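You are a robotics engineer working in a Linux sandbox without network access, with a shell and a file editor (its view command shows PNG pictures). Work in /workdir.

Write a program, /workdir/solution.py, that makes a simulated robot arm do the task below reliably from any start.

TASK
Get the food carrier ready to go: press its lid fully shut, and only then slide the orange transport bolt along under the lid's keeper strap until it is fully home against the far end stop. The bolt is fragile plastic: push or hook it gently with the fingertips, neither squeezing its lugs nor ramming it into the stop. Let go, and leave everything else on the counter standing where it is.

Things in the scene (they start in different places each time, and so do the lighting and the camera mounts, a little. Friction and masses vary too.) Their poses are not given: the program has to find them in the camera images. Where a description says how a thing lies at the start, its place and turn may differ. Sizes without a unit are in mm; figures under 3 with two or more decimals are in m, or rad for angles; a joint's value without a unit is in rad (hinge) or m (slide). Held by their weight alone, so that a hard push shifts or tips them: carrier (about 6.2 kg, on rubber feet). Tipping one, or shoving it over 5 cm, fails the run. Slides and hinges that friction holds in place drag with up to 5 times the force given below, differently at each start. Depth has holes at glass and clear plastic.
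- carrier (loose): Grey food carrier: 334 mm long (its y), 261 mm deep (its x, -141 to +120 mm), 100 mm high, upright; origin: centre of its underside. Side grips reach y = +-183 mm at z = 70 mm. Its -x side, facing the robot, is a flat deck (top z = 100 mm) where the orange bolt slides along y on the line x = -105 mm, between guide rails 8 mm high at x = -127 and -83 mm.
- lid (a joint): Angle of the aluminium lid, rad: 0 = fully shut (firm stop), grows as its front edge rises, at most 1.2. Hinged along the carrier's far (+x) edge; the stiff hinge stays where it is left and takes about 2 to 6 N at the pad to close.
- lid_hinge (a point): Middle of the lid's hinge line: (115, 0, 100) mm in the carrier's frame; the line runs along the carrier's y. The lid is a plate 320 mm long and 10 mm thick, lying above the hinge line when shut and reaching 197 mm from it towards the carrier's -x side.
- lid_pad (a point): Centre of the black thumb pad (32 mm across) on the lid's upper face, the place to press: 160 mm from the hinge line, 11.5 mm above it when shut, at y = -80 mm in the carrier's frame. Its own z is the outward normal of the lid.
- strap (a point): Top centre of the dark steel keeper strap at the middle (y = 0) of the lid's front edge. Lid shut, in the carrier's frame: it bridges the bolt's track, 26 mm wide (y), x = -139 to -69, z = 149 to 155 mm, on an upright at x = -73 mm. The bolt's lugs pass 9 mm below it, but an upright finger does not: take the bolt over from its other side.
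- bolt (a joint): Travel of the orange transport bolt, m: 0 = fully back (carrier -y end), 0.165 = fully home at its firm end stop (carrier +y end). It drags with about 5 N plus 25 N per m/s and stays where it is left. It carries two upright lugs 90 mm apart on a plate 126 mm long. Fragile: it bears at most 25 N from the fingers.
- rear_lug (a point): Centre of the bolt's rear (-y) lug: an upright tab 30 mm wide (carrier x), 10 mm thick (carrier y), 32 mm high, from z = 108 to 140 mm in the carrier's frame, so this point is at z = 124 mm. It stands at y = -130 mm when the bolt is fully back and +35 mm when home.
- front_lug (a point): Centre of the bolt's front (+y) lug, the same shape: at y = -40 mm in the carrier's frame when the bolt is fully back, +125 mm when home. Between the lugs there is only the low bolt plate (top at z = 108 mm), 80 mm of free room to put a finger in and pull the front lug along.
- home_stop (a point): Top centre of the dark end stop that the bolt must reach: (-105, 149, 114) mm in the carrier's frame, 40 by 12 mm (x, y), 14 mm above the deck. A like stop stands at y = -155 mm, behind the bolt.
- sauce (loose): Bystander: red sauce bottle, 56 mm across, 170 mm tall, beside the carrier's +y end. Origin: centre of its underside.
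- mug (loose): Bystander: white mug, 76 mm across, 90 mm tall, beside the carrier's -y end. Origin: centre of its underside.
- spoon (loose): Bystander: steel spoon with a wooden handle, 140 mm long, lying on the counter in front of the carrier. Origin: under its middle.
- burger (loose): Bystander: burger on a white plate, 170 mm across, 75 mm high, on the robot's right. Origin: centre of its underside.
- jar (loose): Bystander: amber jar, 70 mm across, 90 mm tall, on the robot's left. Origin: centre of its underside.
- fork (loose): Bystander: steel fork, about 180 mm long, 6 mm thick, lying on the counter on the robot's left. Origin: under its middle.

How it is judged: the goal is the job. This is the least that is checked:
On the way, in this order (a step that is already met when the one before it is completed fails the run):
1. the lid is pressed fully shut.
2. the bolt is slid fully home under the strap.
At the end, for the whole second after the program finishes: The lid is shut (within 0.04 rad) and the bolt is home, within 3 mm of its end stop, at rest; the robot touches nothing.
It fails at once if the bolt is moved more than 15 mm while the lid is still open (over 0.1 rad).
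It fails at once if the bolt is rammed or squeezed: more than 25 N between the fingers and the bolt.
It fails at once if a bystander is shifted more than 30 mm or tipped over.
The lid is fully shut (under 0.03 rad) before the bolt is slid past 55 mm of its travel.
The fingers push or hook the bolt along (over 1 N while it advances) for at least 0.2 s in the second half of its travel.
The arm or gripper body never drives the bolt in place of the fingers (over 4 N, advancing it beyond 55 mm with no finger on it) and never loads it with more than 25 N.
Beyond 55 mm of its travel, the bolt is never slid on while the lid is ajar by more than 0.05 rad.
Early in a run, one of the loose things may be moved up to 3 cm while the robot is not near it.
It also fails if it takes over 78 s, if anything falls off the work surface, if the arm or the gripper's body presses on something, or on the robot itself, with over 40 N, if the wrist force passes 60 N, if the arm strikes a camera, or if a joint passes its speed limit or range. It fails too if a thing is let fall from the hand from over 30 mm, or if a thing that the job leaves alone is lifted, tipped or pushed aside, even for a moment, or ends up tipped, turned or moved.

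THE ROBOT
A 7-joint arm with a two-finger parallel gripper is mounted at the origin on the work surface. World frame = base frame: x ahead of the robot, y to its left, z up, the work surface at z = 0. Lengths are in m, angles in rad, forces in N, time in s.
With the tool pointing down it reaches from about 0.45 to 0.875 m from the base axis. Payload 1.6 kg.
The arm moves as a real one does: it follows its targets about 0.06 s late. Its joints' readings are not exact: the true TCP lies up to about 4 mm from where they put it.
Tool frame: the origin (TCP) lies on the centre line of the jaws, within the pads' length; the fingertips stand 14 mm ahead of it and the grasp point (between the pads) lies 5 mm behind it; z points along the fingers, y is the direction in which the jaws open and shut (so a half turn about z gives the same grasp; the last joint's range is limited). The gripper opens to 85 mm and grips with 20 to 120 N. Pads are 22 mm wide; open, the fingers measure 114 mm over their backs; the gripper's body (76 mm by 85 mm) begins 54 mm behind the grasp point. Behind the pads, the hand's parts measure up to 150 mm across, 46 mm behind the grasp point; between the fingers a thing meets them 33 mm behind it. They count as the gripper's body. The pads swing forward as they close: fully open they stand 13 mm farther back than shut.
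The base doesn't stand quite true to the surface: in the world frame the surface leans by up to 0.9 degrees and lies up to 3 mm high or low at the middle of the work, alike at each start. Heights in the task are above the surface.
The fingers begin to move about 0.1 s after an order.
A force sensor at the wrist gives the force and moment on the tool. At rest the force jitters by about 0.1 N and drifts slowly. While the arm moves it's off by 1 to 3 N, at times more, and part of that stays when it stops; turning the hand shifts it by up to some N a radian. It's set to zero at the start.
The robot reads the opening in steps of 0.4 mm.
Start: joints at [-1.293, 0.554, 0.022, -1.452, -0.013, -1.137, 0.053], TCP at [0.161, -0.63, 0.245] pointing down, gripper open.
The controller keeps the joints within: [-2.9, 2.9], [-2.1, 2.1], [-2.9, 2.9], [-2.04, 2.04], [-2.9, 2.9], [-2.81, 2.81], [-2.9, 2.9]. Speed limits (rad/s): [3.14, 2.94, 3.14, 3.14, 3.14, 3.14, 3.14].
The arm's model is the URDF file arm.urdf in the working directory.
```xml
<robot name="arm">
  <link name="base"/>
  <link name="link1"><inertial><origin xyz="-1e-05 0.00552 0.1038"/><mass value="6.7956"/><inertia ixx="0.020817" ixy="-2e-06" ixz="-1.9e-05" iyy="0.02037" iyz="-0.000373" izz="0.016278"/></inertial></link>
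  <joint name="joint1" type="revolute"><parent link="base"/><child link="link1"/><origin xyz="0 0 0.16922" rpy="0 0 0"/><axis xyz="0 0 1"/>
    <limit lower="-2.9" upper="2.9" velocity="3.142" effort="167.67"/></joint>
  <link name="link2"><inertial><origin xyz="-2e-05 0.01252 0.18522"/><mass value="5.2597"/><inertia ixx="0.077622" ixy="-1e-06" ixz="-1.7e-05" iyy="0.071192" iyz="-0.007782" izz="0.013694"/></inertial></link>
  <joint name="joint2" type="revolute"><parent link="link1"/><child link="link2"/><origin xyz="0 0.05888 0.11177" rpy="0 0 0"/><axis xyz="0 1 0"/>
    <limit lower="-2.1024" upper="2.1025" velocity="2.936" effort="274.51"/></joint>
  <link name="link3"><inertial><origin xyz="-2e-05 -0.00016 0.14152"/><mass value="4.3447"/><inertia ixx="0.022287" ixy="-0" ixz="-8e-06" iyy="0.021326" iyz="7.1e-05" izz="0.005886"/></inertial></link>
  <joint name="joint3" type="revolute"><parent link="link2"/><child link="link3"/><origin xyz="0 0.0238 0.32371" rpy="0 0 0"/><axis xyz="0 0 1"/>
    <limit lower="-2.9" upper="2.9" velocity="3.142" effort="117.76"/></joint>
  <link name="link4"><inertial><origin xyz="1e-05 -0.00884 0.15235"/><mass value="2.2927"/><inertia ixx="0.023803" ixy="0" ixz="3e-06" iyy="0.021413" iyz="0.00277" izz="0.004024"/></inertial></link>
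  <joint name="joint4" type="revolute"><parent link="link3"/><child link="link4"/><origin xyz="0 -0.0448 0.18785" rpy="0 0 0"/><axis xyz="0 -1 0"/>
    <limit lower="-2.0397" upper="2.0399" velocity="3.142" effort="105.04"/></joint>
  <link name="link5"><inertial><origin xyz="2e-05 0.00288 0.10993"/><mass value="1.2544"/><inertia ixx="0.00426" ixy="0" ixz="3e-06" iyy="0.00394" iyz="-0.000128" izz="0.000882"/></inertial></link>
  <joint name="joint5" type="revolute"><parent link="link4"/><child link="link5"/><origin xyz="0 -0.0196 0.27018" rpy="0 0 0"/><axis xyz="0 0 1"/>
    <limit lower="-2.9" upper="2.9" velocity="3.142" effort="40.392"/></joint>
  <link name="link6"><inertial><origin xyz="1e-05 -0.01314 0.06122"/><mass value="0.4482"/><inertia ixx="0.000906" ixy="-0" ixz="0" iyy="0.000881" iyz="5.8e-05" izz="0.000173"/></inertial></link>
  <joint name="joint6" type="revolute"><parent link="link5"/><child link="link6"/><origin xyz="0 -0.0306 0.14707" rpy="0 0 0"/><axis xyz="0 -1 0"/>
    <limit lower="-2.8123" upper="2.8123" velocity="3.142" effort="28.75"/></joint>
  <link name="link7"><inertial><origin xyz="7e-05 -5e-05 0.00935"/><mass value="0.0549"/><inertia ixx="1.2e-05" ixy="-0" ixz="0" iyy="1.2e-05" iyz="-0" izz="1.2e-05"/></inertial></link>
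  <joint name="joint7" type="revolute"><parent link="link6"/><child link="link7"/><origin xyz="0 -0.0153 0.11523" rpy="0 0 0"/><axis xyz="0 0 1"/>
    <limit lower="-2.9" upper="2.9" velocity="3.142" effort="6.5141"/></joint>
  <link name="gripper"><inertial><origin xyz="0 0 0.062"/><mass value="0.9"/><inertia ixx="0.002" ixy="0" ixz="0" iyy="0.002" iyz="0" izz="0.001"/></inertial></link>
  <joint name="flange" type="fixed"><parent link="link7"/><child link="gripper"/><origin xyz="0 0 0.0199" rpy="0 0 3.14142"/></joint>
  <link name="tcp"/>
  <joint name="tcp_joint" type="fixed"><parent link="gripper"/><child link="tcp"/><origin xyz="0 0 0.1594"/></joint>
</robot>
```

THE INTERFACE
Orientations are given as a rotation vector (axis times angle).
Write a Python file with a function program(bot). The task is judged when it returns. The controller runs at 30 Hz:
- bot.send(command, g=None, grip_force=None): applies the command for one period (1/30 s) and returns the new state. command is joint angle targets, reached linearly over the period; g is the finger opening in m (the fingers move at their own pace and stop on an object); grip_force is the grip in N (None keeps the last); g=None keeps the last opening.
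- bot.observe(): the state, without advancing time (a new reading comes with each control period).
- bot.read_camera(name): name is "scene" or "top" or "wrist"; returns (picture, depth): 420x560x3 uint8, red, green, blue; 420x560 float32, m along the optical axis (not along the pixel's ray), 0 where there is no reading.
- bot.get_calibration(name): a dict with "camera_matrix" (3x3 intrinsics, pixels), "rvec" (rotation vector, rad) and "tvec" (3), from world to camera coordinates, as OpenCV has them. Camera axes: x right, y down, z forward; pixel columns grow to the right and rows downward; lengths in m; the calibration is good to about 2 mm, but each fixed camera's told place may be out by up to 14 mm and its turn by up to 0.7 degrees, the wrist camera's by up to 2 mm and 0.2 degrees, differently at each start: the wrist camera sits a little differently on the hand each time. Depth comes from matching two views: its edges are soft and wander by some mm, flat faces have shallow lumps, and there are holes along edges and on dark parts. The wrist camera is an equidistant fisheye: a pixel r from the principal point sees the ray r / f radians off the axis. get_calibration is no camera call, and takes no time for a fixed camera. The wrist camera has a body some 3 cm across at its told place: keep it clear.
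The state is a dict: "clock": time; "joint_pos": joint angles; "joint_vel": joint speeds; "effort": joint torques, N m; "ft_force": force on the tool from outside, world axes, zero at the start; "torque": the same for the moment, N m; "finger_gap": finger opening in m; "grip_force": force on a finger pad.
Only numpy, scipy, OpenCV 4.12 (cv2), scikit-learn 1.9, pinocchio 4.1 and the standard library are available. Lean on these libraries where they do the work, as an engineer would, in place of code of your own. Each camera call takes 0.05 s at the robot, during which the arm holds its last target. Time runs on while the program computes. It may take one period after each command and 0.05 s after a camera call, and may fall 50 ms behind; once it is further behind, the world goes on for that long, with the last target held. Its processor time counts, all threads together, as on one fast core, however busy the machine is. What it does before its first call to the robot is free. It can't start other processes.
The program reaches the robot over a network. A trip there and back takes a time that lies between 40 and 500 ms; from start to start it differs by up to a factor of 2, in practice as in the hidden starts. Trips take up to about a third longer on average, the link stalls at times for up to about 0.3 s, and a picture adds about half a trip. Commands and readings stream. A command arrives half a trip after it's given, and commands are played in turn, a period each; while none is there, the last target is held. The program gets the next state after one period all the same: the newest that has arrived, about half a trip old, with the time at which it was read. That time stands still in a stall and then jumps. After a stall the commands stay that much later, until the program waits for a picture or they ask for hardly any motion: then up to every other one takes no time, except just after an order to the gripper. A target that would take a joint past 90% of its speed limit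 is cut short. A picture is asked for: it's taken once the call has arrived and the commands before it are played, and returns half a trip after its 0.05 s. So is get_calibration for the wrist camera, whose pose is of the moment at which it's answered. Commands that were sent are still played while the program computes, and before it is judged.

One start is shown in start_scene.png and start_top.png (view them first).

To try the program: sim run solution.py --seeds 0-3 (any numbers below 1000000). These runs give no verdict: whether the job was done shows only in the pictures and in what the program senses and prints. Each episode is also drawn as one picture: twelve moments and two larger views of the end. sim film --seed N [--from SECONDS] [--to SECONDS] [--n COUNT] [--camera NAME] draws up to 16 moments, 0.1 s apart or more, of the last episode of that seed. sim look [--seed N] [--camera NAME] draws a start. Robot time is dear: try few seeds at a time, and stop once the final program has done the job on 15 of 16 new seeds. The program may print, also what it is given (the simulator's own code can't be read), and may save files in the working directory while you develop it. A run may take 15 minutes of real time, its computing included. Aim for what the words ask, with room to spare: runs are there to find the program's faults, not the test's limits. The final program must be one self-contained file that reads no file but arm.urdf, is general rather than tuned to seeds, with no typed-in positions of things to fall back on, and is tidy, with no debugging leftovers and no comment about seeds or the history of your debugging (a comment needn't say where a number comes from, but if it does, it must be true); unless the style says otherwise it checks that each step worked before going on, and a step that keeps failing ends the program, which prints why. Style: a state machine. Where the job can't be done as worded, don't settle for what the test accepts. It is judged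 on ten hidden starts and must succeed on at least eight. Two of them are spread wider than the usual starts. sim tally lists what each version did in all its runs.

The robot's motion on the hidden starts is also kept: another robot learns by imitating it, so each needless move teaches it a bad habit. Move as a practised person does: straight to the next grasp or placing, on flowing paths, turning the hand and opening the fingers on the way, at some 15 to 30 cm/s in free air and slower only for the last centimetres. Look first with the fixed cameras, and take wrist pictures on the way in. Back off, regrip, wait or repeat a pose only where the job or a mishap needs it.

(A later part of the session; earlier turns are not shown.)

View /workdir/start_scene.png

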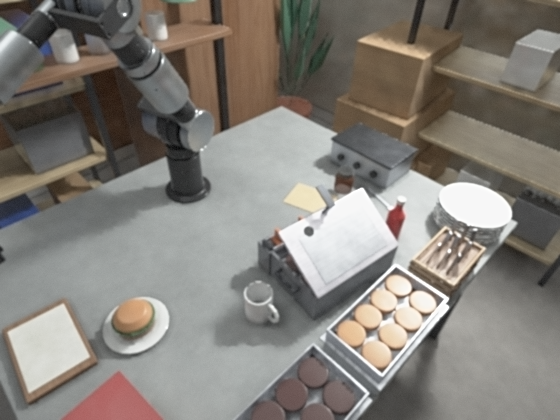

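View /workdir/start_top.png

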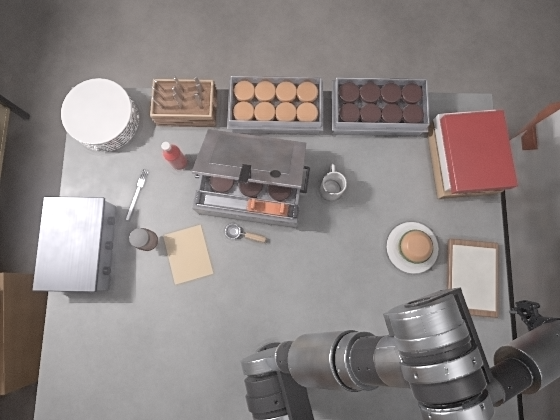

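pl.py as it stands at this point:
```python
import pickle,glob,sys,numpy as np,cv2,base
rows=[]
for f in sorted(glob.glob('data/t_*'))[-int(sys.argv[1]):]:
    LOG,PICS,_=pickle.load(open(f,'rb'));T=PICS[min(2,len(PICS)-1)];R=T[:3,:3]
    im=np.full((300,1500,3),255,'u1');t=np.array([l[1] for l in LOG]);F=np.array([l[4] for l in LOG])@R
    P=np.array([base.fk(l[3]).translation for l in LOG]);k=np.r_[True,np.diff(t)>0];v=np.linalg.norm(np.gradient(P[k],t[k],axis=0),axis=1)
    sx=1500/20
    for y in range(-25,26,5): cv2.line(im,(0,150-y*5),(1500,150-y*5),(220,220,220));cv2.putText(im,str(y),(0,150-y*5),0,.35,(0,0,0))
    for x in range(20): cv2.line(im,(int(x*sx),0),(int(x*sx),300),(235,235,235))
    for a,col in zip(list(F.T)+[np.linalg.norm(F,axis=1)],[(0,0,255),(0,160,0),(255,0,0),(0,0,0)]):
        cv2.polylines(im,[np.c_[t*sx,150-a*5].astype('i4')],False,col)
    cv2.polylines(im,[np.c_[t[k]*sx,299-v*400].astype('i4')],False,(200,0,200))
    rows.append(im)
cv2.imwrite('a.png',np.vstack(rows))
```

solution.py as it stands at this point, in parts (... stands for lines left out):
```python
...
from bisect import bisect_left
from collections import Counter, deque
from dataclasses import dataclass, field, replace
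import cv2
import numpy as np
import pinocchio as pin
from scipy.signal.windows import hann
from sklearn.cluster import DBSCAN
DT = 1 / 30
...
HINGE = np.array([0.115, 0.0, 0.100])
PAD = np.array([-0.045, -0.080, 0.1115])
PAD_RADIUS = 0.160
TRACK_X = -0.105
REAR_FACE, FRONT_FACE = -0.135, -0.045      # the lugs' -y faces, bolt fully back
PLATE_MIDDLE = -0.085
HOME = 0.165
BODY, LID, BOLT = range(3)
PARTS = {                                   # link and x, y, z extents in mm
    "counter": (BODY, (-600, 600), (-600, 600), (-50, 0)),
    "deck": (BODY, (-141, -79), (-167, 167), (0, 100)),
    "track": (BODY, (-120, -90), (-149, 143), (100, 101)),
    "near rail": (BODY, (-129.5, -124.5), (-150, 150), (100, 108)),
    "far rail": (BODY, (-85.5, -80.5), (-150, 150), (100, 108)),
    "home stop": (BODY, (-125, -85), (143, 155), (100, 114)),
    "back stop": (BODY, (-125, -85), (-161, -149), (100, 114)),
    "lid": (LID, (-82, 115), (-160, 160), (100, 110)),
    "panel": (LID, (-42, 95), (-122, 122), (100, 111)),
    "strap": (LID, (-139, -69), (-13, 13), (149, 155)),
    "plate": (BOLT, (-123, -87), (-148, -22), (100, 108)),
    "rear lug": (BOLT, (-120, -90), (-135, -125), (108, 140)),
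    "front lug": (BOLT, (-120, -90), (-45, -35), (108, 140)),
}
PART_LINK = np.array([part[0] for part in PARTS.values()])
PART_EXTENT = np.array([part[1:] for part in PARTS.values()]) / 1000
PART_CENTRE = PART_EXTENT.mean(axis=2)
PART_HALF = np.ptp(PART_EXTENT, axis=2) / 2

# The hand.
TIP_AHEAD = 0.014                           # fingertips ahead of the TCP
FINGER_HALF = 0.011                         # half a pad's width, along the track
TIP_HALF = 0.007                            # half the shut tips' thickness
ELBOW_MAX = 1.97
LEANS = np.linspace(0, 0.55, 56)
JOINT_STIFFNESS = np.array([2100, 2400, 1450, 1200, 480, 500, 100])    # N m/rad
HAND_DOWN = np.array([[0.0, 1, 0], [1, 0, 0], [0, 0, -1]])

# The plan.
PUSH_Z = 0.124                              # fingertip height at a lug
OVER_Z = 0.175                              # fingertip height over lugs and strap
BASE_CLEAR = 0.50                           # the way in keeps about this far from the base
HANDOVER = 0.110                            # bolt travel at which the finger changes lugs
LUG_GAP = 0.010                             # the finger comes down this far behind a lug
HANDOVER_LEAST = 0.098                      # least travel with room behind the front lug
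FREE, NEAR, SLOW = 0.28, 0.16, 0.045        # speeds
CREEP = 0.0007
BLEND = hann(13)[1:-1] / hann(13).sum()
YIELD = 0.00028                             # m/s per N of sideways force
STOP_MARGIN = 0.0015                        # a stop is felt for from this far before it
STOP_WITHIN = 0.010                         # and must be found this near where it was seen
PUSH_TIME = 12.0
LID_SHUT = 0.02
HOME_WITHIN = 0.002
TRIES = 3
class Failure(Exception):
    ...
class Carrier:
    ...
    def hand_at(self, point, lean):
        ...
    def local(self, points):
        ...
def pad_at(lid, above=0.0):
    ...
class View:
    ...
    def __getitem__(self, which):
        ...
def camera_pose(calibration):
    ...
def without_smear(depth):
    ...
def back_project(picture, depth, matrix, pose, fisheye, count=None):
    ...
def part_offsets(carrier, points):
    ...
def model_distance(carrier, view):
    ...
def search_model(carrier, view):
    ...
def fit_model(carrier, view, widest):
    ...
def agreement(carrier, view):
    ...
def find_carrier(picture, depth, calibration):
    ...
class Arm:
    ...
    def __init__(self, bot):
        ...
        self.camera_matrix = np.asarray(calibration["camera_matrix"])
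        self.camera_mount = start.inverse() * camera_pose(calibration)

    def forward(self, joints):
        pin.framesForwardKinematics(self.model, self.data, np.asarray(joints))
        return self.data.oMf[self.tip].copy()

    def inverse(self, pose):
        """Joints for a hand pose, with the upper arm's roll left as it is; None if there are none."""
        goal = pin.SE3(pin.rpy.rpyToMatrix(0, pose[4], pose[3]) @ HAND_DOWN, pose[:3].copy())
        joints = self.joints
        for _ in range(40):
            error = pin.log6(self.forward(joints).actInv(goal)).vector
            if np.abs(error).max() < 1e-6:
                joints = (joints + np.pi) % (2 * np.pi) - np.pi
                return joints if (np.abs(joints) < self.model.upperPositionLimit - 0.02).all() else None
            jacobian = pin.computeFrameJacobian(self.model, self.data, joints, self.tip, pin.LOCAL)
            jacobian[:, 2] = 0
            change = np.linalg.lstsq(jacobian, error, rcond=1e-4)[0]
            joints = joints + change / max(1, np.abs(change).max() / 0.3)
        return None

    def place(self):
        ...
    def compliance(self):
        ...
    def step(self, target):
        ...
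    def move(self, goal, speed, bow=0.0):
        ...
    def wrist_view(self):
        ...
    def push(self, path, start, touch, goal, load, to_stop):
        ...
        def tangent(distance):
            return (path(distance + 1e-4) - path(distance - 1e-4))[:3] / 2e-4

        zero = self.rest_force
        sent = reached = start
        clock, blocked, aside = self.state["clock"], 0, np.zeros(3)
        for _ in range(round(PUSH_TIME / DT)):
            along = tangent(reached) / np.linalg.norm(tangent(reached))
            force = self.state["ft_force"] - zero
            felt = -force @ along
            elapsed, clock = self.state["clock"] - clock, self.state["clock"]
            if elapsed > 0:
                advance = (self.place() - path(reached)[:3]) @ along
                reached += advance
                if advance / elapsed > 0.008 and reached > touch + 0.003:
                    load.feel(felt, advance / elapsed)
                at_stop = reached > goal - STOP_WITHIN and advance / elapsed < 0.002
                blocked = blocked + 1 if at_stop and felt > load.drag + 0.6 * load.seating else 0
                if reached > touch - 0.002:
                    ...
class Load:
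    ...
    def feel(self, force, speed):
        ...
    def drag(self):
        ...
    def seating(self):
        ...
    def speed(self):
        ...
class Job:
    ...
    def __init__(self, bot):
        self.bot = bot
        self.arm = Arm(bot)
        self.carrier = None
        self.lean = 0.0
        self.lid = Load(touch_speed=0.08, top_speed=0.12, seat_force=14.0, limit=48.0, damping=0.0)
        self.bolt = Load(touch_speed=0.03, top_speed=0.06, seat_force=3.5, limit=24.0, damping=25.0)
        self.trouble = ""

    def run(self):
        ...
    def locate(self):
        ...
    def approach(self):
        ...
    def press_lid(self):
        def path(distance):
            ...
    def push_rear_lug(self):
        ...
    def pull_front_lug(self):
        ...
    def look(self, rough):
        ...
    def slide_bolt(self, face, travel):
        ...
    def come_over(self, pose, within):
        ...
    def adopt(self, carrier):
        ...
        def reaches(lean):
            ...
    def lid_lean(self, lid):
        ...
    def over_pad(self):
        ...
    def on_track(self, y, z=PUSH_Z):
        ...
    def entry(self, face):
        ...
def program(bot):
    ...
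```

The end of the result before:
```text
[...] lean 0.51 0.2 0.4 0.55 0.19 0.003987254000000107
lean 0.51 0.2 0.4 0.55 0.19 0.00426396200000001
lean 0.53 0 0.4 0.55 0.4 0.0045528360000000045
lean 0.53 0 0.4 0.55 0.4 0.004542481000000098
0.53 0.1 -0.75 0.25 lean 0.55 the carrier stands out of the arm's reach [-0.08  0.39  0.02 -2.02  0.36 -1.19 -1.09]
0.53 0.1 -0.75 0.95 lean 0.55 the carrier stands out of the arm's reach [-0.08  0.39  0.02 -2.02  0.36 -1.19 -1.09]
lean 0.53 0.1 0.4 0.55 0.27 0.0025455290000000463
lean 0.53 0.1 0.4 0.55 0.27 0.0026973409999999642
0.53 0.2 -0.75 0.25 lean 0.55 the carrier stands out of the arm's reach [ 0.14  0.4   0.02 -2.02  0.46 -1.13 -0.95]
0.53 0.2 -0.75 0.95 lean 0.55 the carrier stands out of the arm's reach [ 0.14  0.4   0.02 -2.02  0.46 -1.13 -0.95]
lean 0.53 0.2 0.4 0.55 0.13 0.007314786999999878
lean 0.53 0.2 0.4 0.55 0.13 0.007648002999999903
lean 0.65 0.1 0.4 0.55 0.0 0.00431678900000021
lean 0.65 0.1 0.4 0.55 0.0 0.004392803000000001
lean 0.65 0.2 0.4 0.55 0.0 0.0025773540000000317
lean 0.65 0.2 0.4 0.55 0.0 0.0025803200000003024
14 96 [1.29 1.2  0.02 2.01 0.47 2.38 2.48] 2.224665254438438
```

```bash
cd /workdir; python3 - <<'E'
s=open('solution.py').read()
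s=s.replace("                joints = (joints + np.pi) % (2 * np.pi) - np.pi\n","")
s=s.replace('''    def inverse(self, pose):
        """Joints for a hand pose, with the upper arm's roll left as it is; None if there are none."""''','''    def inverse(self, pose):
        """Joints for a hand pose, with the upper arm's roll left as it is; None if out of reach."""''')
s=s.replace("""        joints = self.joints
        for _ in range(40):""","""        joints = self.joints.copy()
        joints[0] = np.arctan2(pose[1], pose[0])
        joints[6] = joints[0] - pose[3] - np.pi / 2
        for _ in range(40):""")
s=s.replace("np.linspace(0, 0.55, 56)","np.linspace(0, 0.7, 71)")
open('solution.py','w').write(s)
E
OMP_NUM_THREADS=1 python3 chk.py | tail -n +20
cat solution.py dbg.py > t2.py; sim run t2.py --seeds 12-15 | grep -v share; python3 pl.py 4
```

View /workdir/a.png

```text
0.51 0.1 -0.75 0.25 lean 0.7 the carrier stands out of the arm's reach [-0.13  0.46  0.02 -2.02  0.4  -1.28 -1.17]
0.51 0.1 -0.75 0.95 lean 0.7 the carrier stands out of the arm's reach [-0.13  0.46  0.02 -2.02  0.4  -1.28 -1.17]
0.51 0.2 -0.75 0.25 lean 0.7 the carrier stands out of the arm's reach [ 0.08  0.45  0.02 -2.02  0.53 -1.23 -1.04]
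0.51 0.2 -0.75 0.95 lean 0.7 the carrier stands out of the arm's reach [ 0.08  0.45  0.02 -2.02  0.53 -1.23 -1.04]
4 96 [1.29 1.11 0.02 1.99 0.61 2.23 2.48] 1.6718121482381232
seed 12: ran (18.56 s, 0.82 s of it while the program computed)
  printed:
    t=0.0 xyz 544.3 -3.8 1.5 rpy 0.27 -0.17 -5.11 lid 0.487 bolt 3.0 lean 0.21
    t=3.4 xyz 545.5 -13.6 4.7 rpy 0.16 -0.25 -4.30 lid 0.489 bolt 7.6 lean 0.20
      lid True drag 3.8 maxF 15.5 took 2.2 end-goal 4.5 mm
    t=7.9 xyz 544.0 -13.4 4.1 rpy 0.09 -0.22 -4.40 lid 0.000 bolt 6.9 lean 0.21
      push True drag 12.3 maxF 14.4 took 2.4 end-goal -11.3 mm
    t=12.7 xyz 546.7 -13.6 4.1 rpy 0.02 -0.20 -4.26 lid 0.000 bolt 107.6 lean 0.20
      pull True drag 12.4 maxF 15.1 took 2.6 end-goal 1.4 mm
    t=17.1 xyz 546.5 -14.2 2.9 rpy -0.10 -0.10 -4.47 lid 0.000 bolt 165.9 lean 0.20
    Done: the lid is shut and the bolt is home.
seed 13: ran (18.41 s, 0.75 s of it while the program computed)
  printed:
    t=0.0 xyz 526.9 183.0 1.4 rpy 0.19 -0.19 14.06 lid 0.370 bolt 28.6 lean 0.17
    t=3.8 xyz 518.3 172.5 3.8 rpy 0.37 -0.34 14.15 lid 0.380 bolt 28.5 lean 0.20
      lid True drag 4.0 maxF 16.0 took 1.9 end-goal 3.8 mm
    t=8.0 xyz 516.7 173.7 3.3 rpy 0.28 -0.28 14.19 lid -0.001 bolt 28.2 lean 0.21
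      push True drag 10.5 maxF 12.3 took 2.0 end-goal -9.9 mm
    t=12.4 xyz 518.9 174.5 3.3 rpy 0.32 -0.32 14.42 lid 0.000 bolt 108.2 lean 0.20
      pull True drag 10.2 maxF 13.0 took 2.7 end-goal 1.6 mm
    t=17.0 xyz 518.3 174.8 1.6 rpy 0.28 -0.18 14.44 lid 0.001 bolt 165.2 lean 0.20
    Done: the lid is shut and the bolt is home.
seed 14: ran (19.02 s, 0.75 s of it while the program computed)
  printed:
    t=0.0 xyz 583.0 50.7 1.0 rpy 0.20 -0.26 1.68 lid 0.608 bolt 14.3 lean 0.07
    t=3.4 xyz 588.2 33.1 3.7 rpy 0.19 -0.22 1.60 lid 0.605 bolt 16.8 lean 0.05
      lid True drag 3.5 maxF 19.3 took 1.9 end-goal 3.3 mm
    t=7.5 xyz 587.4 34.0 3.2 rpy 0.04 -0.21 1.41 lid -0.001 bolt 16.5 lean 0.06
      push True drag 12.4 maxF 14.5 took 2.2 end-goal -10.8 mm
    t=12.1 xyz 588.6 33.6 3.3 rpy 0.03 -0.17 1.48 lid -0.000 bolt 105.9 lean 0.05
      pull True drag 11.5 maxF 14.1 took 3.6 end-goal 3.2 mm
    t=17.6 xyz 588.1 35.1 1.7 rpy -0.01 -0.01 1.63 lid 0.002 bolt 165.3 lean 0.05
    Done: the lid is shut and the bolt is home.
seed 15: ran (19.31 s, 0.68 s of it while the program computed)
  printed:
    t=0.0 xyz 597.8 147.0 1.3 rpy 0.22 -0.05 -21.46 lid 0.579 bolt 1.6 lean 0.19
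    t=3.8 xyz 596.2 134.4 3.9 rpy 0.17 -0.21 -21.75 lid 0.579 bolt 4.5 lean 0.20
      lid True drag 3.9 maxF 20.6 took 2.4 end-goal 4.3 mm
    t=8.5 xyz 595.2 136.2 2.7 rpy 0.08 -0.15 -21.62 lid 0.002 bolt 4.4 lean 0.20
      push True drag 11.9 maxF 14.0 took 2.4 end-goal -21.9 mm
    t=13.5 xyz 598.7 136.1 4.1 rpy 0.04 -0.19 -21.19 lid -0.000 bolt 107.8 lean 0.18
      pull True drag 12.1 maxF 14.6 took 2.5 end-goal 1.2 mm
    t=17.9 xyz 598.5 135.8 1.6 rpy -0.18 0.06 -20.74 lid 0.001 bolt 165.9 lean 0.18
    Done: the lid is shut and the bolt is home.
seed 12 drawn, picture: /workdir/pics/film_26_12.png
seed 13 drawn, picture: /workdir/pics/film_26_13.png
seed 14 drawn, picture: /workdir/pics/film_26_14.png
seed 15 drawn, picture: /workdir/pics/film_26_15.png
4 run
```

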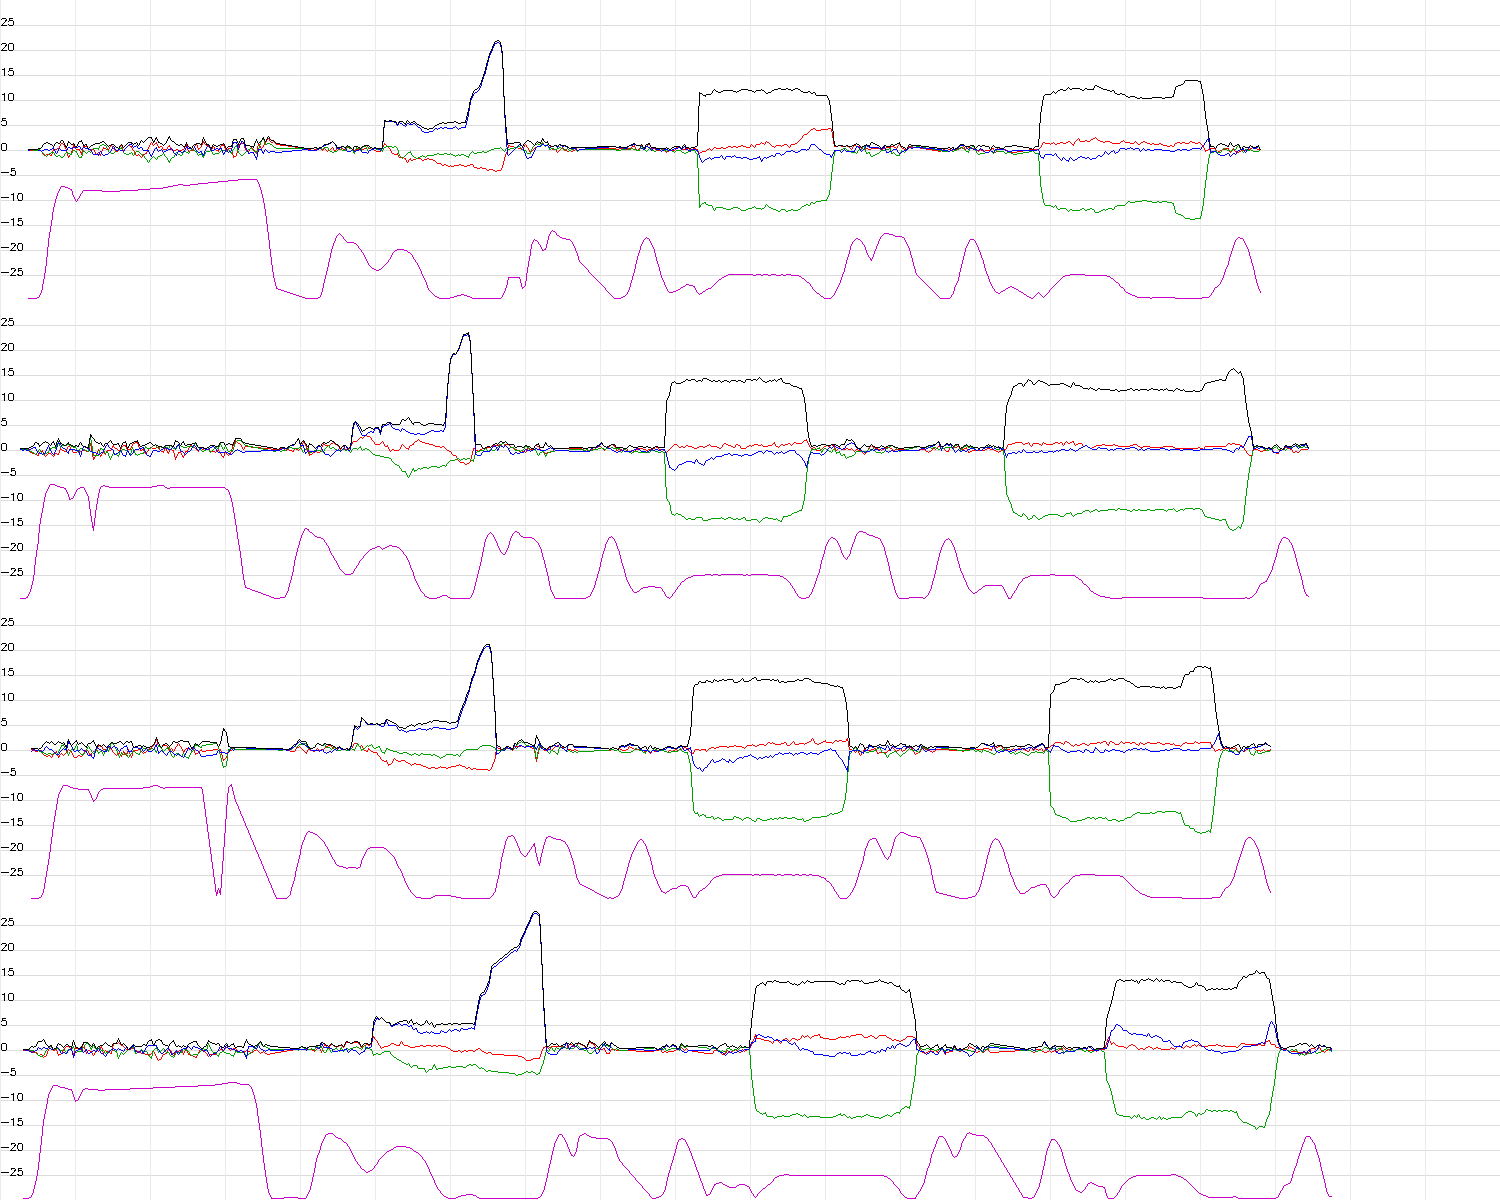

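```bash
cd /workdir; python3 - <<'E'
s=open('solution.py').read()
a=s.index("                if advance / elapsed > 0.008");b=s.index("                if reached > touch - 0.002")
s=s[:a]+'''                sliding = advance / elapsed > SLIDING
                if sliding and reached > touch + 0.003:
                    load.feel(felt, advance / elapsed)
                held = not sliding and felt > load.drag + 0.6 * load.seating
                blocked = blocked + 1 if held and reached > goal - STOP_WITHIN else 0
'''+s[b:]
s=s.replace("CREEP = 0.0007\n","CREEP = 0.0007                              # least speed while feeling for a stop\nSLIDING = 0.008                             # above this speed the felt force is drag\n").replace("seat_force=14.0","seat_force=12.0")
open('solution.py','w').write(s)
E
cat solution.py
```

View /workdir/pics/film_26_15.png

```text
"""Shut the food carrier's lid, then slide its transport bolt home.

The shut fingers are used as one pusher, with the jaws across the bolt's track and the
wrist camera looking ahead along it. A box model of the carrier is fitted to the depth
pictures: roughly from the top camera, then from the wrist camera before each contact.
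Both firm stops are found by feel.

A hand pose is (x, y, z, yaw, lean): the fingertips' place in the world, the turn about
the vertical, and how far the wrist leans towards the carrier's hinge.
"""
from bisect import bisect_left
from collections import Counter, deque
from dataclasses import dataclass, field, replace

import cv2
import numpy as np
import pinocchio as pin
from scipy.signal.windows import hann
from sklearn.cluster import DBSCAN

DT = 1 / 30

# The carrier, in its own frame.
HINGE = np.array([0.115, 0.0, 0.100])
PAD = np.array([-0.045, -0.080, 0.1115])
PAD_RADIUS = 0.160
TRACK_X = -0.105
REAR_FACE, FRONT_FACE = -0.135, -0.045      # the lugs' -y faces, bolt fully back
PLATE_MIDDLE = -0.085
HOME = 0.165
BODY, LID, BOLT = range(3)
PARTS = {                                   # link and x, y, z extents in mm
    "counter": (BODY, (-600, 600), (-600, 600), (-50, 0)),
    "deck": (BODY, (-141, -79), (-167, 167), (0, 100)),
    "track": (BODY, (-120, -90), (-149, 143), (100, 101)),
    "near rail": (BODY, (-129.5, -124.5), (-150, 150), (100, 108)),
    "far rail": (BODY, (-85.5, -80.5), (-150, 150), (100, 108)),
    "home stop": (BODY, (-125, -85), (143, 155), (100, 114)),
    "back stop": (BODY, (-125, -85), (-161, -149), (100, 114)),
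    "lid": (LID, (-82, 115), (-160, 160), (100, 110)),
    "panel": (LID, (-42, 95), (-122, 122), (100, 111)),
    "strap": (LID, (-139, -69), (-13, 13), (149, 155)),
    "plate": (BOLT, (-123, -87), (-148, -22), (100, 108)),
    "rear lug": (BOLT, (-120, -90), (-135, -125), (108, 140)),
    "front lug": (BOLT, (-120, -90), (-45, -35), (108, 140)),
}
PART_LINK = np.array([part[0] for part in PARTS.values()])
PART_EXTENT = np.array([part[1:] for part in PARTS.values()]) / 1000
PART_CENTRE = PART_EXTENT.mean(axis=2)
PART_HALF = np.ptp(PART_EXTENT, axis=2) / 2

# The hand.
TIP_AHEAD = 0.014                           # fingertips ahead of the TCP
FINGER_HALF = 0.011                         # half a pad's width, along the track
TIP_HALF = 0.007                            # half the shut tips' thickness
ELBOW_MAX = 1.97
LEANS = np.linspace(0, 0.7, 71)
JOINT_STIFFNESS = np.array([2100, 2400, 1450, 1200, 480, 500, 100])    # N m/rad
HAND_DOWN = np.array([[0.0, 1, 0], [1, 0, 0], [0, 0, -1]])

# The plan.
PUSH_Z = 0.124                              # fingertip height at a lug
OVER_Z = 0.175                              # fingertip height over lugs and strap
BASE_CLEAR = 0.50                           # the way in keeps about this far from the base
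HANDOVER = 0.110                            # bolt travel at which the finger changes lugs
LUG_GAP = 0.010                             # the finger comes down this far behind a lug
HANDOVER_LEAST = 0.098                      # least travel with room behind the front lug
FREE, NEAR, SLOW = 0.28, 0.16, 0.045        # speeds
CREEP = 0.0007                              # least speed while feeling for a stop
SLIDING = 0.008                             # above this speed the felt force is drag
BLEND = hann(13)[1:-1] / hann(13).sum()
YIELD = 0.00028                             # m/s per N of sideways force
STOP_MARGIN = 0.0015                        # a stop is felt for from this far before it
STOP_WITHIN = 0.010                         # and must be found this near where it was seen
PUSH_TIME = 12.0
LID_SHUT = 0.02
HOME_WITHIN = 0.002
TRIES = 3


class Failure(Exception):
    """The job cannot go on."""


@dataclass
class Carrier:
    pose: pin.SE3
    lid: float
    bolt: float

    def hand_at(self, point, lean):
        """Hand pose, square to the carrier, with the fingertips at a point of its frame."""
        yaw = pin.rpy.matrixToRpy(self.pose.rotation)[2]
        return np.r_[self.pose * np.asarray(point, float), yaw, lean]

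    def local(self, points):
        return (points - self.pose.translation) @ self.pose.rotation


def pad_at(lid, above=0.0):
    """The point a little above the thumb pad, in the carrier's frame, at a lid angle."""
    return HINGE + pin.utils.rotate("y", lid) @ (PAD - HINGE + [0, 0, above])


# ---------------------------------------------------------------- seeing

@dataclass
class View:
    """Points seen from eye, in the world frame, and which of them are orange."""
    points: np.ndarray
    orange: np.ndarray
    eye: np.ndarray

    def __getitem__(self, which):
        return View(self.points[which], self.orange[which], self.eye)


def camera_pose(calibration):
    rotation = cv2.Rodrigues(np.asarray(calibration["rvec"], float))[0]
    return pin.SE3(rotation, np.asarray(calibration["tvec"], float)).inverse()


def without_smear(depth):
    """Blank the pixels where the depth slides from one surface to another."""
    kernel = np.ones((3, 3), np.uint8)
    span = cv2.dilate(depth, kernel) - cv2.erode(np.where(depth > 0, depth, np.inf), kernel)
    return np.where(span < 0.04 * depth, depth, 0)


def back_project(picture, depth, matrix, pose, fisheye, count=None):
    """A view of up to count of the pixels that have a depth, in random order."""
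    pixels = np.random.default_rng(0).permutation(np.flatnonzero(depth > 0))[:count]
    rows, cols = np.unravel_index(pixels, depth.shape)
    rays = (np.c_[cols, rows] - matrix[:2, 2]) / np.diag(matrix)[:2]
    if fisheye:
        angle = np.linalg.norm(rays, axis=1, keepdims=True) + 1e-9
        rays *= np.tan(angle) / angle
    points = np.c_[rays, np.ones(len(rays))] * depth[rows, cols, None]
    hue, saturation, value = cv2.cvtColor(picture, cv2.COLOR_RGB2HSV)[rows, cols].T
    orange = (hue > 2) & (hue < 22) & (saturation > 70) & (value > 40)
    return View(points @ pose.rotation.T + pose.translation, orange, pose.translation.copy())


def part_offsets(carrier, points):
    """Points from the centre of each part, along the part's axes: (part, point, axis)."""
    local = carrier.local(points)
    in_lid = (local - HINGE) @ pin.utils.rotate("y", carrier.lid) + HINGE
    return np.stack([local, in_lid, local - [0, carrier.bolt, 0]])[PART_LINK] - PART_CENTRE[:, None]


def model_distance(carrier, view):
    """Each point's signed distance to the model, the normal there, and the part.

    Orange points go to the bolt and all others to the rest. A point inside a part is
    measured from the faces that the camera can see.
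    """
    offset, eye = part_offsets(carrier, view.points), part_offsets(carrier, view.eye[None])
    half = PART_HALF[:, None]
    outside = np.maximum(np.abs(offset) - half, 0)
    gap = np.sqrt(np.einsum("pna,pna->pn", outside, outside))
    sunk = np.where(np.abs(eye) > half, half, np.inf) - np.sign(eye) * offset
    distance = np.where(gap > 0, gap, -np.minimum.reduce([sunk[..., 0], sunk[..., 1], sunk[..., 2]]))
    wrong_colour = (PART_LINK == BOLT)[:, None] != view.orange
    part = (np.abs(distance) + wrong_colour).argmin(axis=0)

    nearest = part, np.arange(len(part))
    distance = distance[nearest]
    normal = np.where(distance[:, None] > 0,
                      np.sign(offset[nearest]) * outside[nearest] / (gap[nearest][:, None] + 1e-12),
                      np.sign(eye[part, 0]) * np.eye(3)[sunk[nearest].argmin(axis=1)])
    on_lid = PART_LINK[part] == LID
    normal[on_lid] = normal[on_lid] @ pin.utils.rotate("y", carrier.lid).T
    return distance, normal, part


def search_model(carrier, view):
    """Slide the model over the counter to where it meets the most raised points."""
    raised = view[carrier.local(view.points)[:, 2] > 0.09][:500]
    steps = np.linspace(-0.06, 0.06, 11)
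    shifts = np.array([(x, y, 0) for x in steps for y in steps]) @ carrier.pose.rotation.T
    shifted = View((raised.points - shifts[:, None]).reshape(-1, 3),
                   np.tile(raised.orange, len(shifts)), view.eye)
    score = 1 / (1 + (model_distance(carrier, shifted)[0] / 0.006) ** 2)
    best = shifts[score.reshape(len(shifts), -1).sum(axis=1).argmax()]
    return replace(carrier, pose=pin.SE3(np.eye(3), best) * carrier.pose)


def fit_model(carrier, view, widest):
    """Robust Gauss-Newton fit of pose, lid and bolt; returns it and its agreement.

    The outlier scale narrows from widest. Small parts get as much say as large ones.
    """
    x, y, z = carrier.local(view.points).T
    food = (x > -0.079) & (np.abs(y) < 0.19) & (z < 0.095)
    view = view[(np.hypot(x, y) < 0.3) & ~food][:14000]
    damping = np.diag([0.2] * 3 + [0.005] * 4 + [0.2])
    for scales in np.geomspace(widest, 0.0012, 24).reshape(3, -1):
        distance, _, part = model_distance(carrier, view)
        close = np.abs(distance) < 3 * scales[0]
        chosen = np.concatenate([np.flatnonzero(close & (part == k))[:250] for k in range(len(PARTS))])
        sample = view[chosen]
        for scale in scales:
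            distance, normal, part = model_distance(carrier, sample)
            local = carrier.local(sample.points)
            jacobian = np.c_[normal, np.cross(local, normal),
                             (PART_LINK[part] == LID) * np.cross(local - HINGE, normal)[:, 1],
                             (PART_LINK[part] == BOLT) * normal[:, 1]]
            weighted = jacobian.T / (1 + (distance / scale) ** 2) ** 2
            step = np.linalg.solve(weighted @ jacobian + damping, weighted @ distance)
            carrier = Carrier(carrier.pose * pin.exp6(step[:6]),
                              carrier.lid + step[6], carrier.bolt + step[7])
    return carrier, agreement(carrier, view)


def agreement(carrier, view):
    """The share of the points on the carrier that the model meets, for the worse of the two colours."""
    x, y, z = carrier.local(view.points).T
    raised = view[(np.abs(x) < 0.15) & (np.abs(y) < 0.18) & (z > 0.097)]
    met = np.abs(model_distance(carrier, raised)[0]) < 0.003
    return min(met[colour].sum() / (colour.sum() + 5) for colour in (raised.orange, ~raised.orange))


def find_carrier(picture, depth, calibration):
    """The carrier in a top picture, found by its orange bolt; None if that is not seen."""
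    view = back_project(picture, depth, np.asarray(calibration["camera_matrix"]),
                        camera_pose(calibration), fisheye=False)
    view = view[(view.points[:, 0] > 0.2) & (np.linalg.norm(view.points[:, :2], axis=1) < 0.9)]
    points = view.points
    counter = points[np.abs(points[:, 2]) < 0.04][:5000]
    design, flat = np.c_[counter[:, :2], np.ones(len(counter))], slice(None)
    for tolerance in (0.015, 0.008, 0.005, 0.005):
        plane = np.linalg.lstsq(design[flat], counter[flat, 2], rcond=None)[0]
        flat = np.abs(design @ plane - counter[:, 2]) < tolerance
    points[:, 2] -= points[:, :2] @ plane[:2] + plane[2]

    orange = points[view.orange & (points[:, 2] > 0.099) & (points[:, 2] < 0.15), :2]
    labels = DBSCAN(eps=0.01, min_samples=6).fit_predict(orange) if len(orange) else []
    for label, count in Counter(labels).most_common():
        if label < 0 or count < 150:
            continue
        blob = orange[labels == label]
        axes = np.linalg.svd(blob - blob.mean(axis=0), full_matrices=False)[2]
        length, width = np.ptp(np.percentile(blob @ axes.T, [2, 98], axis=0), axis=0)
        if 0.09 < length < 0.15 and width < 0.055:
            break
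    else:
        return None

    along = axes[0] * np.sign(axes[0, 1])
    turn = pin.utils.rotate("z", np.arctan2(-along[0], along[1]))
    origin = np.r_[blob.mean(axis=0), 0] - turn @ [TRACK_X, PLATE_MIDDLE, 0]
    x, y, z = ((points - origin) @ turn).T
    deck = (np.abs(x - TRACK_X) < 0.03) & (np.abs(z - 0.105) < 0.012) & (np.abs(y) < 0.35)
    middle = np.percentile(y[deck], [3, 97]).mean()
    lid = (np.abs(y - middle) < 0.12) & (x > -0.06) & (x < 0.09) & (z > 0.102)
    if not lid.any():
        return None
    rise, run = z[lid] - HINGE[2], HINGE[0] - x[lid]
    angle = np.median(np.arctan2(rise, run) - np.arctan2(0.01, np.hypot(rise, run)))
    guess = Carrier(pin.SE3(turn, origin + turn[:, 1] * middle), angle, -middle)
    carrier, share = fit_model(guess, view, 0.01)
    return carrier if share > 0.4 else None


# ---------------------------------------------------------------- moving

class Arm:
    """Fingertip motion, the felt force and the wrist camera.

    Targets pass through a short smoothing window, so that one move flows into the next.
    """

    def __init__(self, bot):
        self.model = pin.buildModelFromUrdf("arm.urdf")
        tcp = self.model.frames[self.model.getFrameId("tcp")]
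        tip = tcp.placement * pin.SE3(np.eye(3), np.array([0, 0, TIP_AHEAD]))
        self.tip = self.model.addFrame(pin.Frame("tip", tcp.parentJoint, tip, pin.FrameType.OP_FRAME))
        self.data = self.model.createData()
        self.bot = bot
        self.state = bot.observe()
        self.joints = np.array(self.state["joint_pos"])
        start = self.forward(self.joints)
        yaw = pin.rpy.matrixToRpy(start.rotation @ HAND_DOWN.T)[2]
        self.target = np.r_[start.translation, yaw, 0]
        self.recent = np.tile(self.target, (len(BLEND), 1))
        self.rest_force = np.zeros(3)
        calibration = bot.get_calibration("wrist")
        self.camera_matrix = np.asarray(calibration["camera_matrix"])
        self.camera_mount = start.inverse() * camera_pose(calibration)

    def forward(self, joints):
        pin.framesForwardKinematics(self.model, self.data, np.asarray(joints))
        return self.data.oMf[self.tip].copy()

    def inverse(self, pose):
        """Joints for a hand pose, with the upper arm's roll left as it is; None if out of reach."""
        goal = pin.SE3(pin.rpy.rpyToMatrix(0, pose[4], pose[3]) @ HAND_DOWN, pose[:3].copy())
        joints = self.joints.copy()
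        joints[0] = np.arctan2(pose[1], pose[0])
        joints[6] = joints[0] - pose[3] - np.pi / 2
        for _ in range(40):
            error = pin.log6(self.forward(joints).actInv(goal)).vector
            if np.abs(error).max() < 1e-6:
                return joints if (np.abs(joints) < self.model.upperPositionLimit - 0.02).all() else None
            jacobian = pin.computeFrameJacobian(self.model, self.data, joints, self.tip, pin.LOCAL)
            jacobian[:, 2] = 0
            change = np.linalg.lstsq(jacobian, error, rcond=1e-4)[0]
            joints = joints + change / max(1, np.abs(change).max() / 0.3)
        return None

    def place(self):
        """Where the fingertips were at the last reading."""
        return self.forward(self.state["joint_pos"]).translation

    def compliance(self):
        """How far the fingertips give way per newton: a matrix in world axes."""
        jacobian = pin.computeFrameJacobian(
            self.model, self.data, self.joints, self.tip, pin.LOCAL_WORLD_ALIGNED)[:3]
        return jacobian / JOINT_STIFFNESS @ jacobian.T

    def step(self, target):
        self.target = target
        self.recent = np.vstack([self.recent[1:], target])
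        joints = self.inverse(BLEND @ self.recent)
        if joints is None:
            raise Failure("the carrier stands out of the arm's reach")
        self.joints = joints
        self.state = self.bot.send(joints, g=0.0, grip_force=40)

    def move(self, goal, speed, bow=0.0):
        """Go straight to a hand pose, or bowed out by a vector at half way."""
        start = self.target
        length = max(np.linalg.norm((goal - start)[:3]), 0.2 * np.abs(goal - start)[3:].max())
        for share in np.linspace(0, 1, round(length / speed / DT) + 2)[1:]:
            self.step(start + share * (goal - start) + bow * np.sin(np.pi * share))

    def wrist_view(self):
        """Come to rest and return what the wrist camera sees beside the hand."""
        for _ in range(len(BLEND) + 1):
            self.step(self.target)
        picture, depth = self.bot.read_camera("wrist")
        self.state = self.bot.observe()
        self.rest_force = np.array(self.state["ft_force"])
        hand = self.forward(self.joints)
        view = back_project(picture, without_smear(depth), self.camera_matrix,
                            hand * self.camera_mount, fisheye=True, count=50000)
        x, y, z = ((view.points - hand.translation) @ hand.rotation).T
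        return view[(z > 0.004) | (np.abs(x) > 0.045) | (np.abs(y) > 0.08)]

    def push(self, path, start, touch, goal, load, to_stop):
        """Push a load along path(distance), which gives hand poses; True if it got there.

        The fingers meet the load at touch. The arm is a spring, so the target runs ahead
        of the goal by the give that the load's drag causes. Near a firm stop the target
        keeps only a little further ahead of the place last read, which bounds the force
        however late the readings come.
        """
        def tangent(distance):
            return (path(distance + 1e-4) - path(distance - 1e-4))[:3] / 2e-4

        zero = self.rest_force
        sent = reached = start
        clock, blocked, aside = self.state["clock"], 0, np.zeros(3)
        for _ in range(round(PUSH_TIME / DT)):
            along = tangent(reached) / np.linalg.norm(tangent(reached))
            force = self.state["ft_force"] - zero
            felt = -force @ along
            elapsed, clock = self.state["clock"] - clock, self.state["clock"]
            if elapsed > 0:
                advance = (self.place() - path(reached)[:3]) @ along
                reached += advance
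                sliding = advance / elapsed > SLIDING
                if sliding and reached > touch + 0.003:
                    load.feel(felt, advance / elapsed)
                held = not sliding and felt > load.drag + 0.6 * load.seating
                blocked = blocked + 1 if held and reached > goal - STOP_WITHIN else 0
                if reached > touch - 0.002:
                    nudge = np.clip(aside + YIELD * DT * (force + felt * along), -0.004, 0.004) - aside
                    aside += nudge
                    self.recent[:, :3] += nudge
            if np.linalg.norm(force) > load.limit or reached > goal + STOP_WITHIN:
                return False

            give = along @ self.compliance() @ along
            if to_stop:
                if blocked >= 2:
                    return True
                ahead = max(goal - STOP_MARGIN, reached) + give * (load.drag + load.seating) - sent
            else:
                ahead = goal + give * load.drag - sent
                if ahead < 0.0015:
                    return load.drag > 1
            speed = load.touch_speed if sent < touch + 0.008 else load.speed
            sent += np.clip(ahead / 0.15, CREEP if elapsed > 0 else 0, speed) * DT
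            self.step(path(sent) + np.r_[aside, 0, 0])
        return False


@dataclass
class Load:
    """How gently a moving part is to be pushed, and the drag felt on it so far."""
    touch_speed: float
    top_speed: float
    seat_force: float                       # on top of the drag, against the stop
    limit: float
    damping: float
    drags: deque = field(default_factory=lambda: deque(maxlen=12))

    def feel(self, force, speed):
        self.drags.append(force - self.damping * speed)

    @property
    def drag(self):
        return np.median(self.drags) if self.drags else 0.0

    @property
    def seating(self):
        return np.clip((self.limit - self.drag) / 2, 1.5, self.seat_force)

    @property
    def speed(self):
        return self.top_speed * np.clip((self.limit - self.drag) / 8, 0.25, 1)


# ---------------------------------------------------------------- the job

class Job:
    """The state machine. A state acts, checks the result and returns the next state."""

    def __init__(self, bot):
        self.bot = bot
        self.arm = Arm(bot)
        self.carrier = None
        self.lean = 0.0
        self.lid = Load(touch_speed=0.08, top_speed=0.12, seat_force=12.0, limit=48.0, damping=0.0)
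        self.bolt = Load(touch_speed=0.03, top_speed=0.06, seat_force=3.5, limit=24.0, damping=25.0)
        self.trouble = ""

    def run(self):
        state, visits = self.locate, Counter()
        while state:
            visits[state] += 1
            if visits[state] > TRIES:
                raise Failure(f"{state.__name__} tried {TRIES} times: {self.trouble}")
            state = state()

    def locate(self):
        carrier = find_carrier(*self.bot.read_camera("top"), self.bot.get_calibration("top"))
        if carrier is None:
            self.trouble = "the top camera does not show the carrier and its bolt"
            return self.locate
        self.adopt(carrier)
        return self.approach

    def approach(self):
        goal = self.over_pad()
        middle = (self.arm.target + goal)[:2] / 2
        clear = min(BASE_CLEAR, np.linalg.norm(goal[:2]))
        bow = middle * max(0.0, clear / np.linalg.norm(middle) - 1)
        self.arm.move(goal, FREE, np.r_[bow, 0, 0, 0])
        return self.look(rough=True)

    def press_lid(self):
        def path(distance):
            """The pad's arc; the distance is 0 with the lid shut."""
            lid = -distance / PAD_RADIUS
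            lean = self.lid_lean(lid)
            return self.carrier.hand_at(pad_at(lid, TIP_HALF * abs(np.sin(lean - lid))), lean)

        touch = -self.carrier.lid * PAD_RADIUS
        self.come_over(self.over_pad(), within=0.06)
        self.arm.move(path(touch - 0.02), NEAR)
        if not self.arm.push(path, touch - 0.02, touch, 0.0, self.lid, to_stop=True):
            self.trouble = "the lid's stop was not felt where it should be"
            return self.approach
        self.carrier = replace(self.carrier, lid=0.0)
        self.arm.move(self.carrier.hand_at(pad_at(0, 0.045), self.lean), NEAR)
        self.arm.move(self.on_track(self.entry(REAR_FACE), OVER_Z), NEAR)
        return self.look(rough=True)

    def push_rear_lug(self):
        if self.slide_bolt(REAR_FACE, HANDOVER):
            self.arm.move(self.on_track(self.entry(FRONT_FACE), OVER_Z), NEAR)
        return self.look(rough=False)

    def pull_front_lug(self):
        self.slide_bolt(FRONT_FACE, HOME)
        return self.look(rough=False)

    def look(self, rough):
        """Measure the carrier with the wrist camera and choose the state that is due."""
        for _ in range(TRIES):
            view = self.arm.wrist_view()
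            guess = search_model(self.carrier, view) if rough else self.carrier
            carrier, share = fit_model(guess, view, 0.012 if rough else 0.008)
            if share > 0.7:
                break
            rough = True
        else:
            raise Failure("the wrist camera does not show the carrier where it should be")
        self.adopt(carrier)
        if carrier.lid > LID_SHUT:
            self.trouble = f"the lid stands open by {carrier.lid:.3f} rad"
            return self.press_lid
        self.trouble = (f"the bolt is {1000 * (HOME - carrier.bolt):.0f} mm from home"
                        f" and drags with {self.bolt.drag:.0f} N")
        if carrier.bolt < HANDOVER_LEAST:
            return self.push_rear_lug
        if carrier.bolt < HOME - HOME_WITHIN:
            return self.pull_front_lug
        return None

    def slide_bolt(self, face, travel):
        """Come down behind a lug's face, push the bolt to a travel, let go and lift."""
        start = self.entry(face)
        touch, goal = (face + bolt - FINGER_HALF for bolt in (self.carrier.bolt, travel))
        self.come_over(self.on_track(start, OVER_Z), within=0.008)
        self.arm.move(self.on_track(start, PUSH_Z + 0.008), NEAR)
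        self.arm.move(self.on_track(start), SLOW)
        pushed = self.arm.push(self.on_track, start, touch, goal, self.bolt, to_stop=travel == HOME)
        end = goal if pushed else min(self.carrier.local(self.arm.place())[1], goal)
        self.carrier = replace(self.carrier, bolt=end + FINGER_HALF - face)
        self.arm.move(self.on_track(end - 0.006), SLOW)
        self.arm.move(self.on_track(end - 0.008, OVER_Z), NEAR)
        return pushed

    def come_over(self, pose, within):
        """Go to a pose above the work, unless the hand is that near over it already."""
        if np.linalg.norm((self.arm.target - pose)[:2]) > within:
            self.arm.move(pose, NEAR)

    def adopt(self, carrier):
        """Take a new measurement, and the least lean that lets the arm reach the whole track."""
        nearest = np.clip(carrier.local(np.zeros(3))[1], REAR_FACE - 0.02, FRONT_FACE + HOME)

        def reaches(lean):
            joints = self.arm.inverse(carrier.hand_at([TRACK_X, nearest, PUSH_Z], lean))
            return joints is not None and abs(joints[3]) < ELBOW_MAX

        self.carrier = carrier
        self.lean = LEANS[bisect_left(LEANS[:-1], True, key=reaches)]

    def lid_lean(self, lid):
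        return max(self.lean, lid - 0.45)

    def over_pad(self):
        lid = self.carrier.lid
        return self.carrier.hand_at(pad_at(lid) + [0, 0, 0.09], self.lid_lean(lid))

    def on_track(self, y, z=PUSH_Z):
        return self.carrier.hand_at([TRACK_X - 0.008 * np.tan(self.lean), y, z], self.lean)

    def entry(self, face):
        """Where along the track the finger comes down behind a lug's face."""
        return face + self.carrier.bolt - FINGER_HALF - LUG_GAP


def program(bot):
    try:
        Job(bot).run()
    except Failure as failure:
        print(f"Stopped: {failure}.")
    else:
        print("Done: the lid is shut and the bolt is home.")
```

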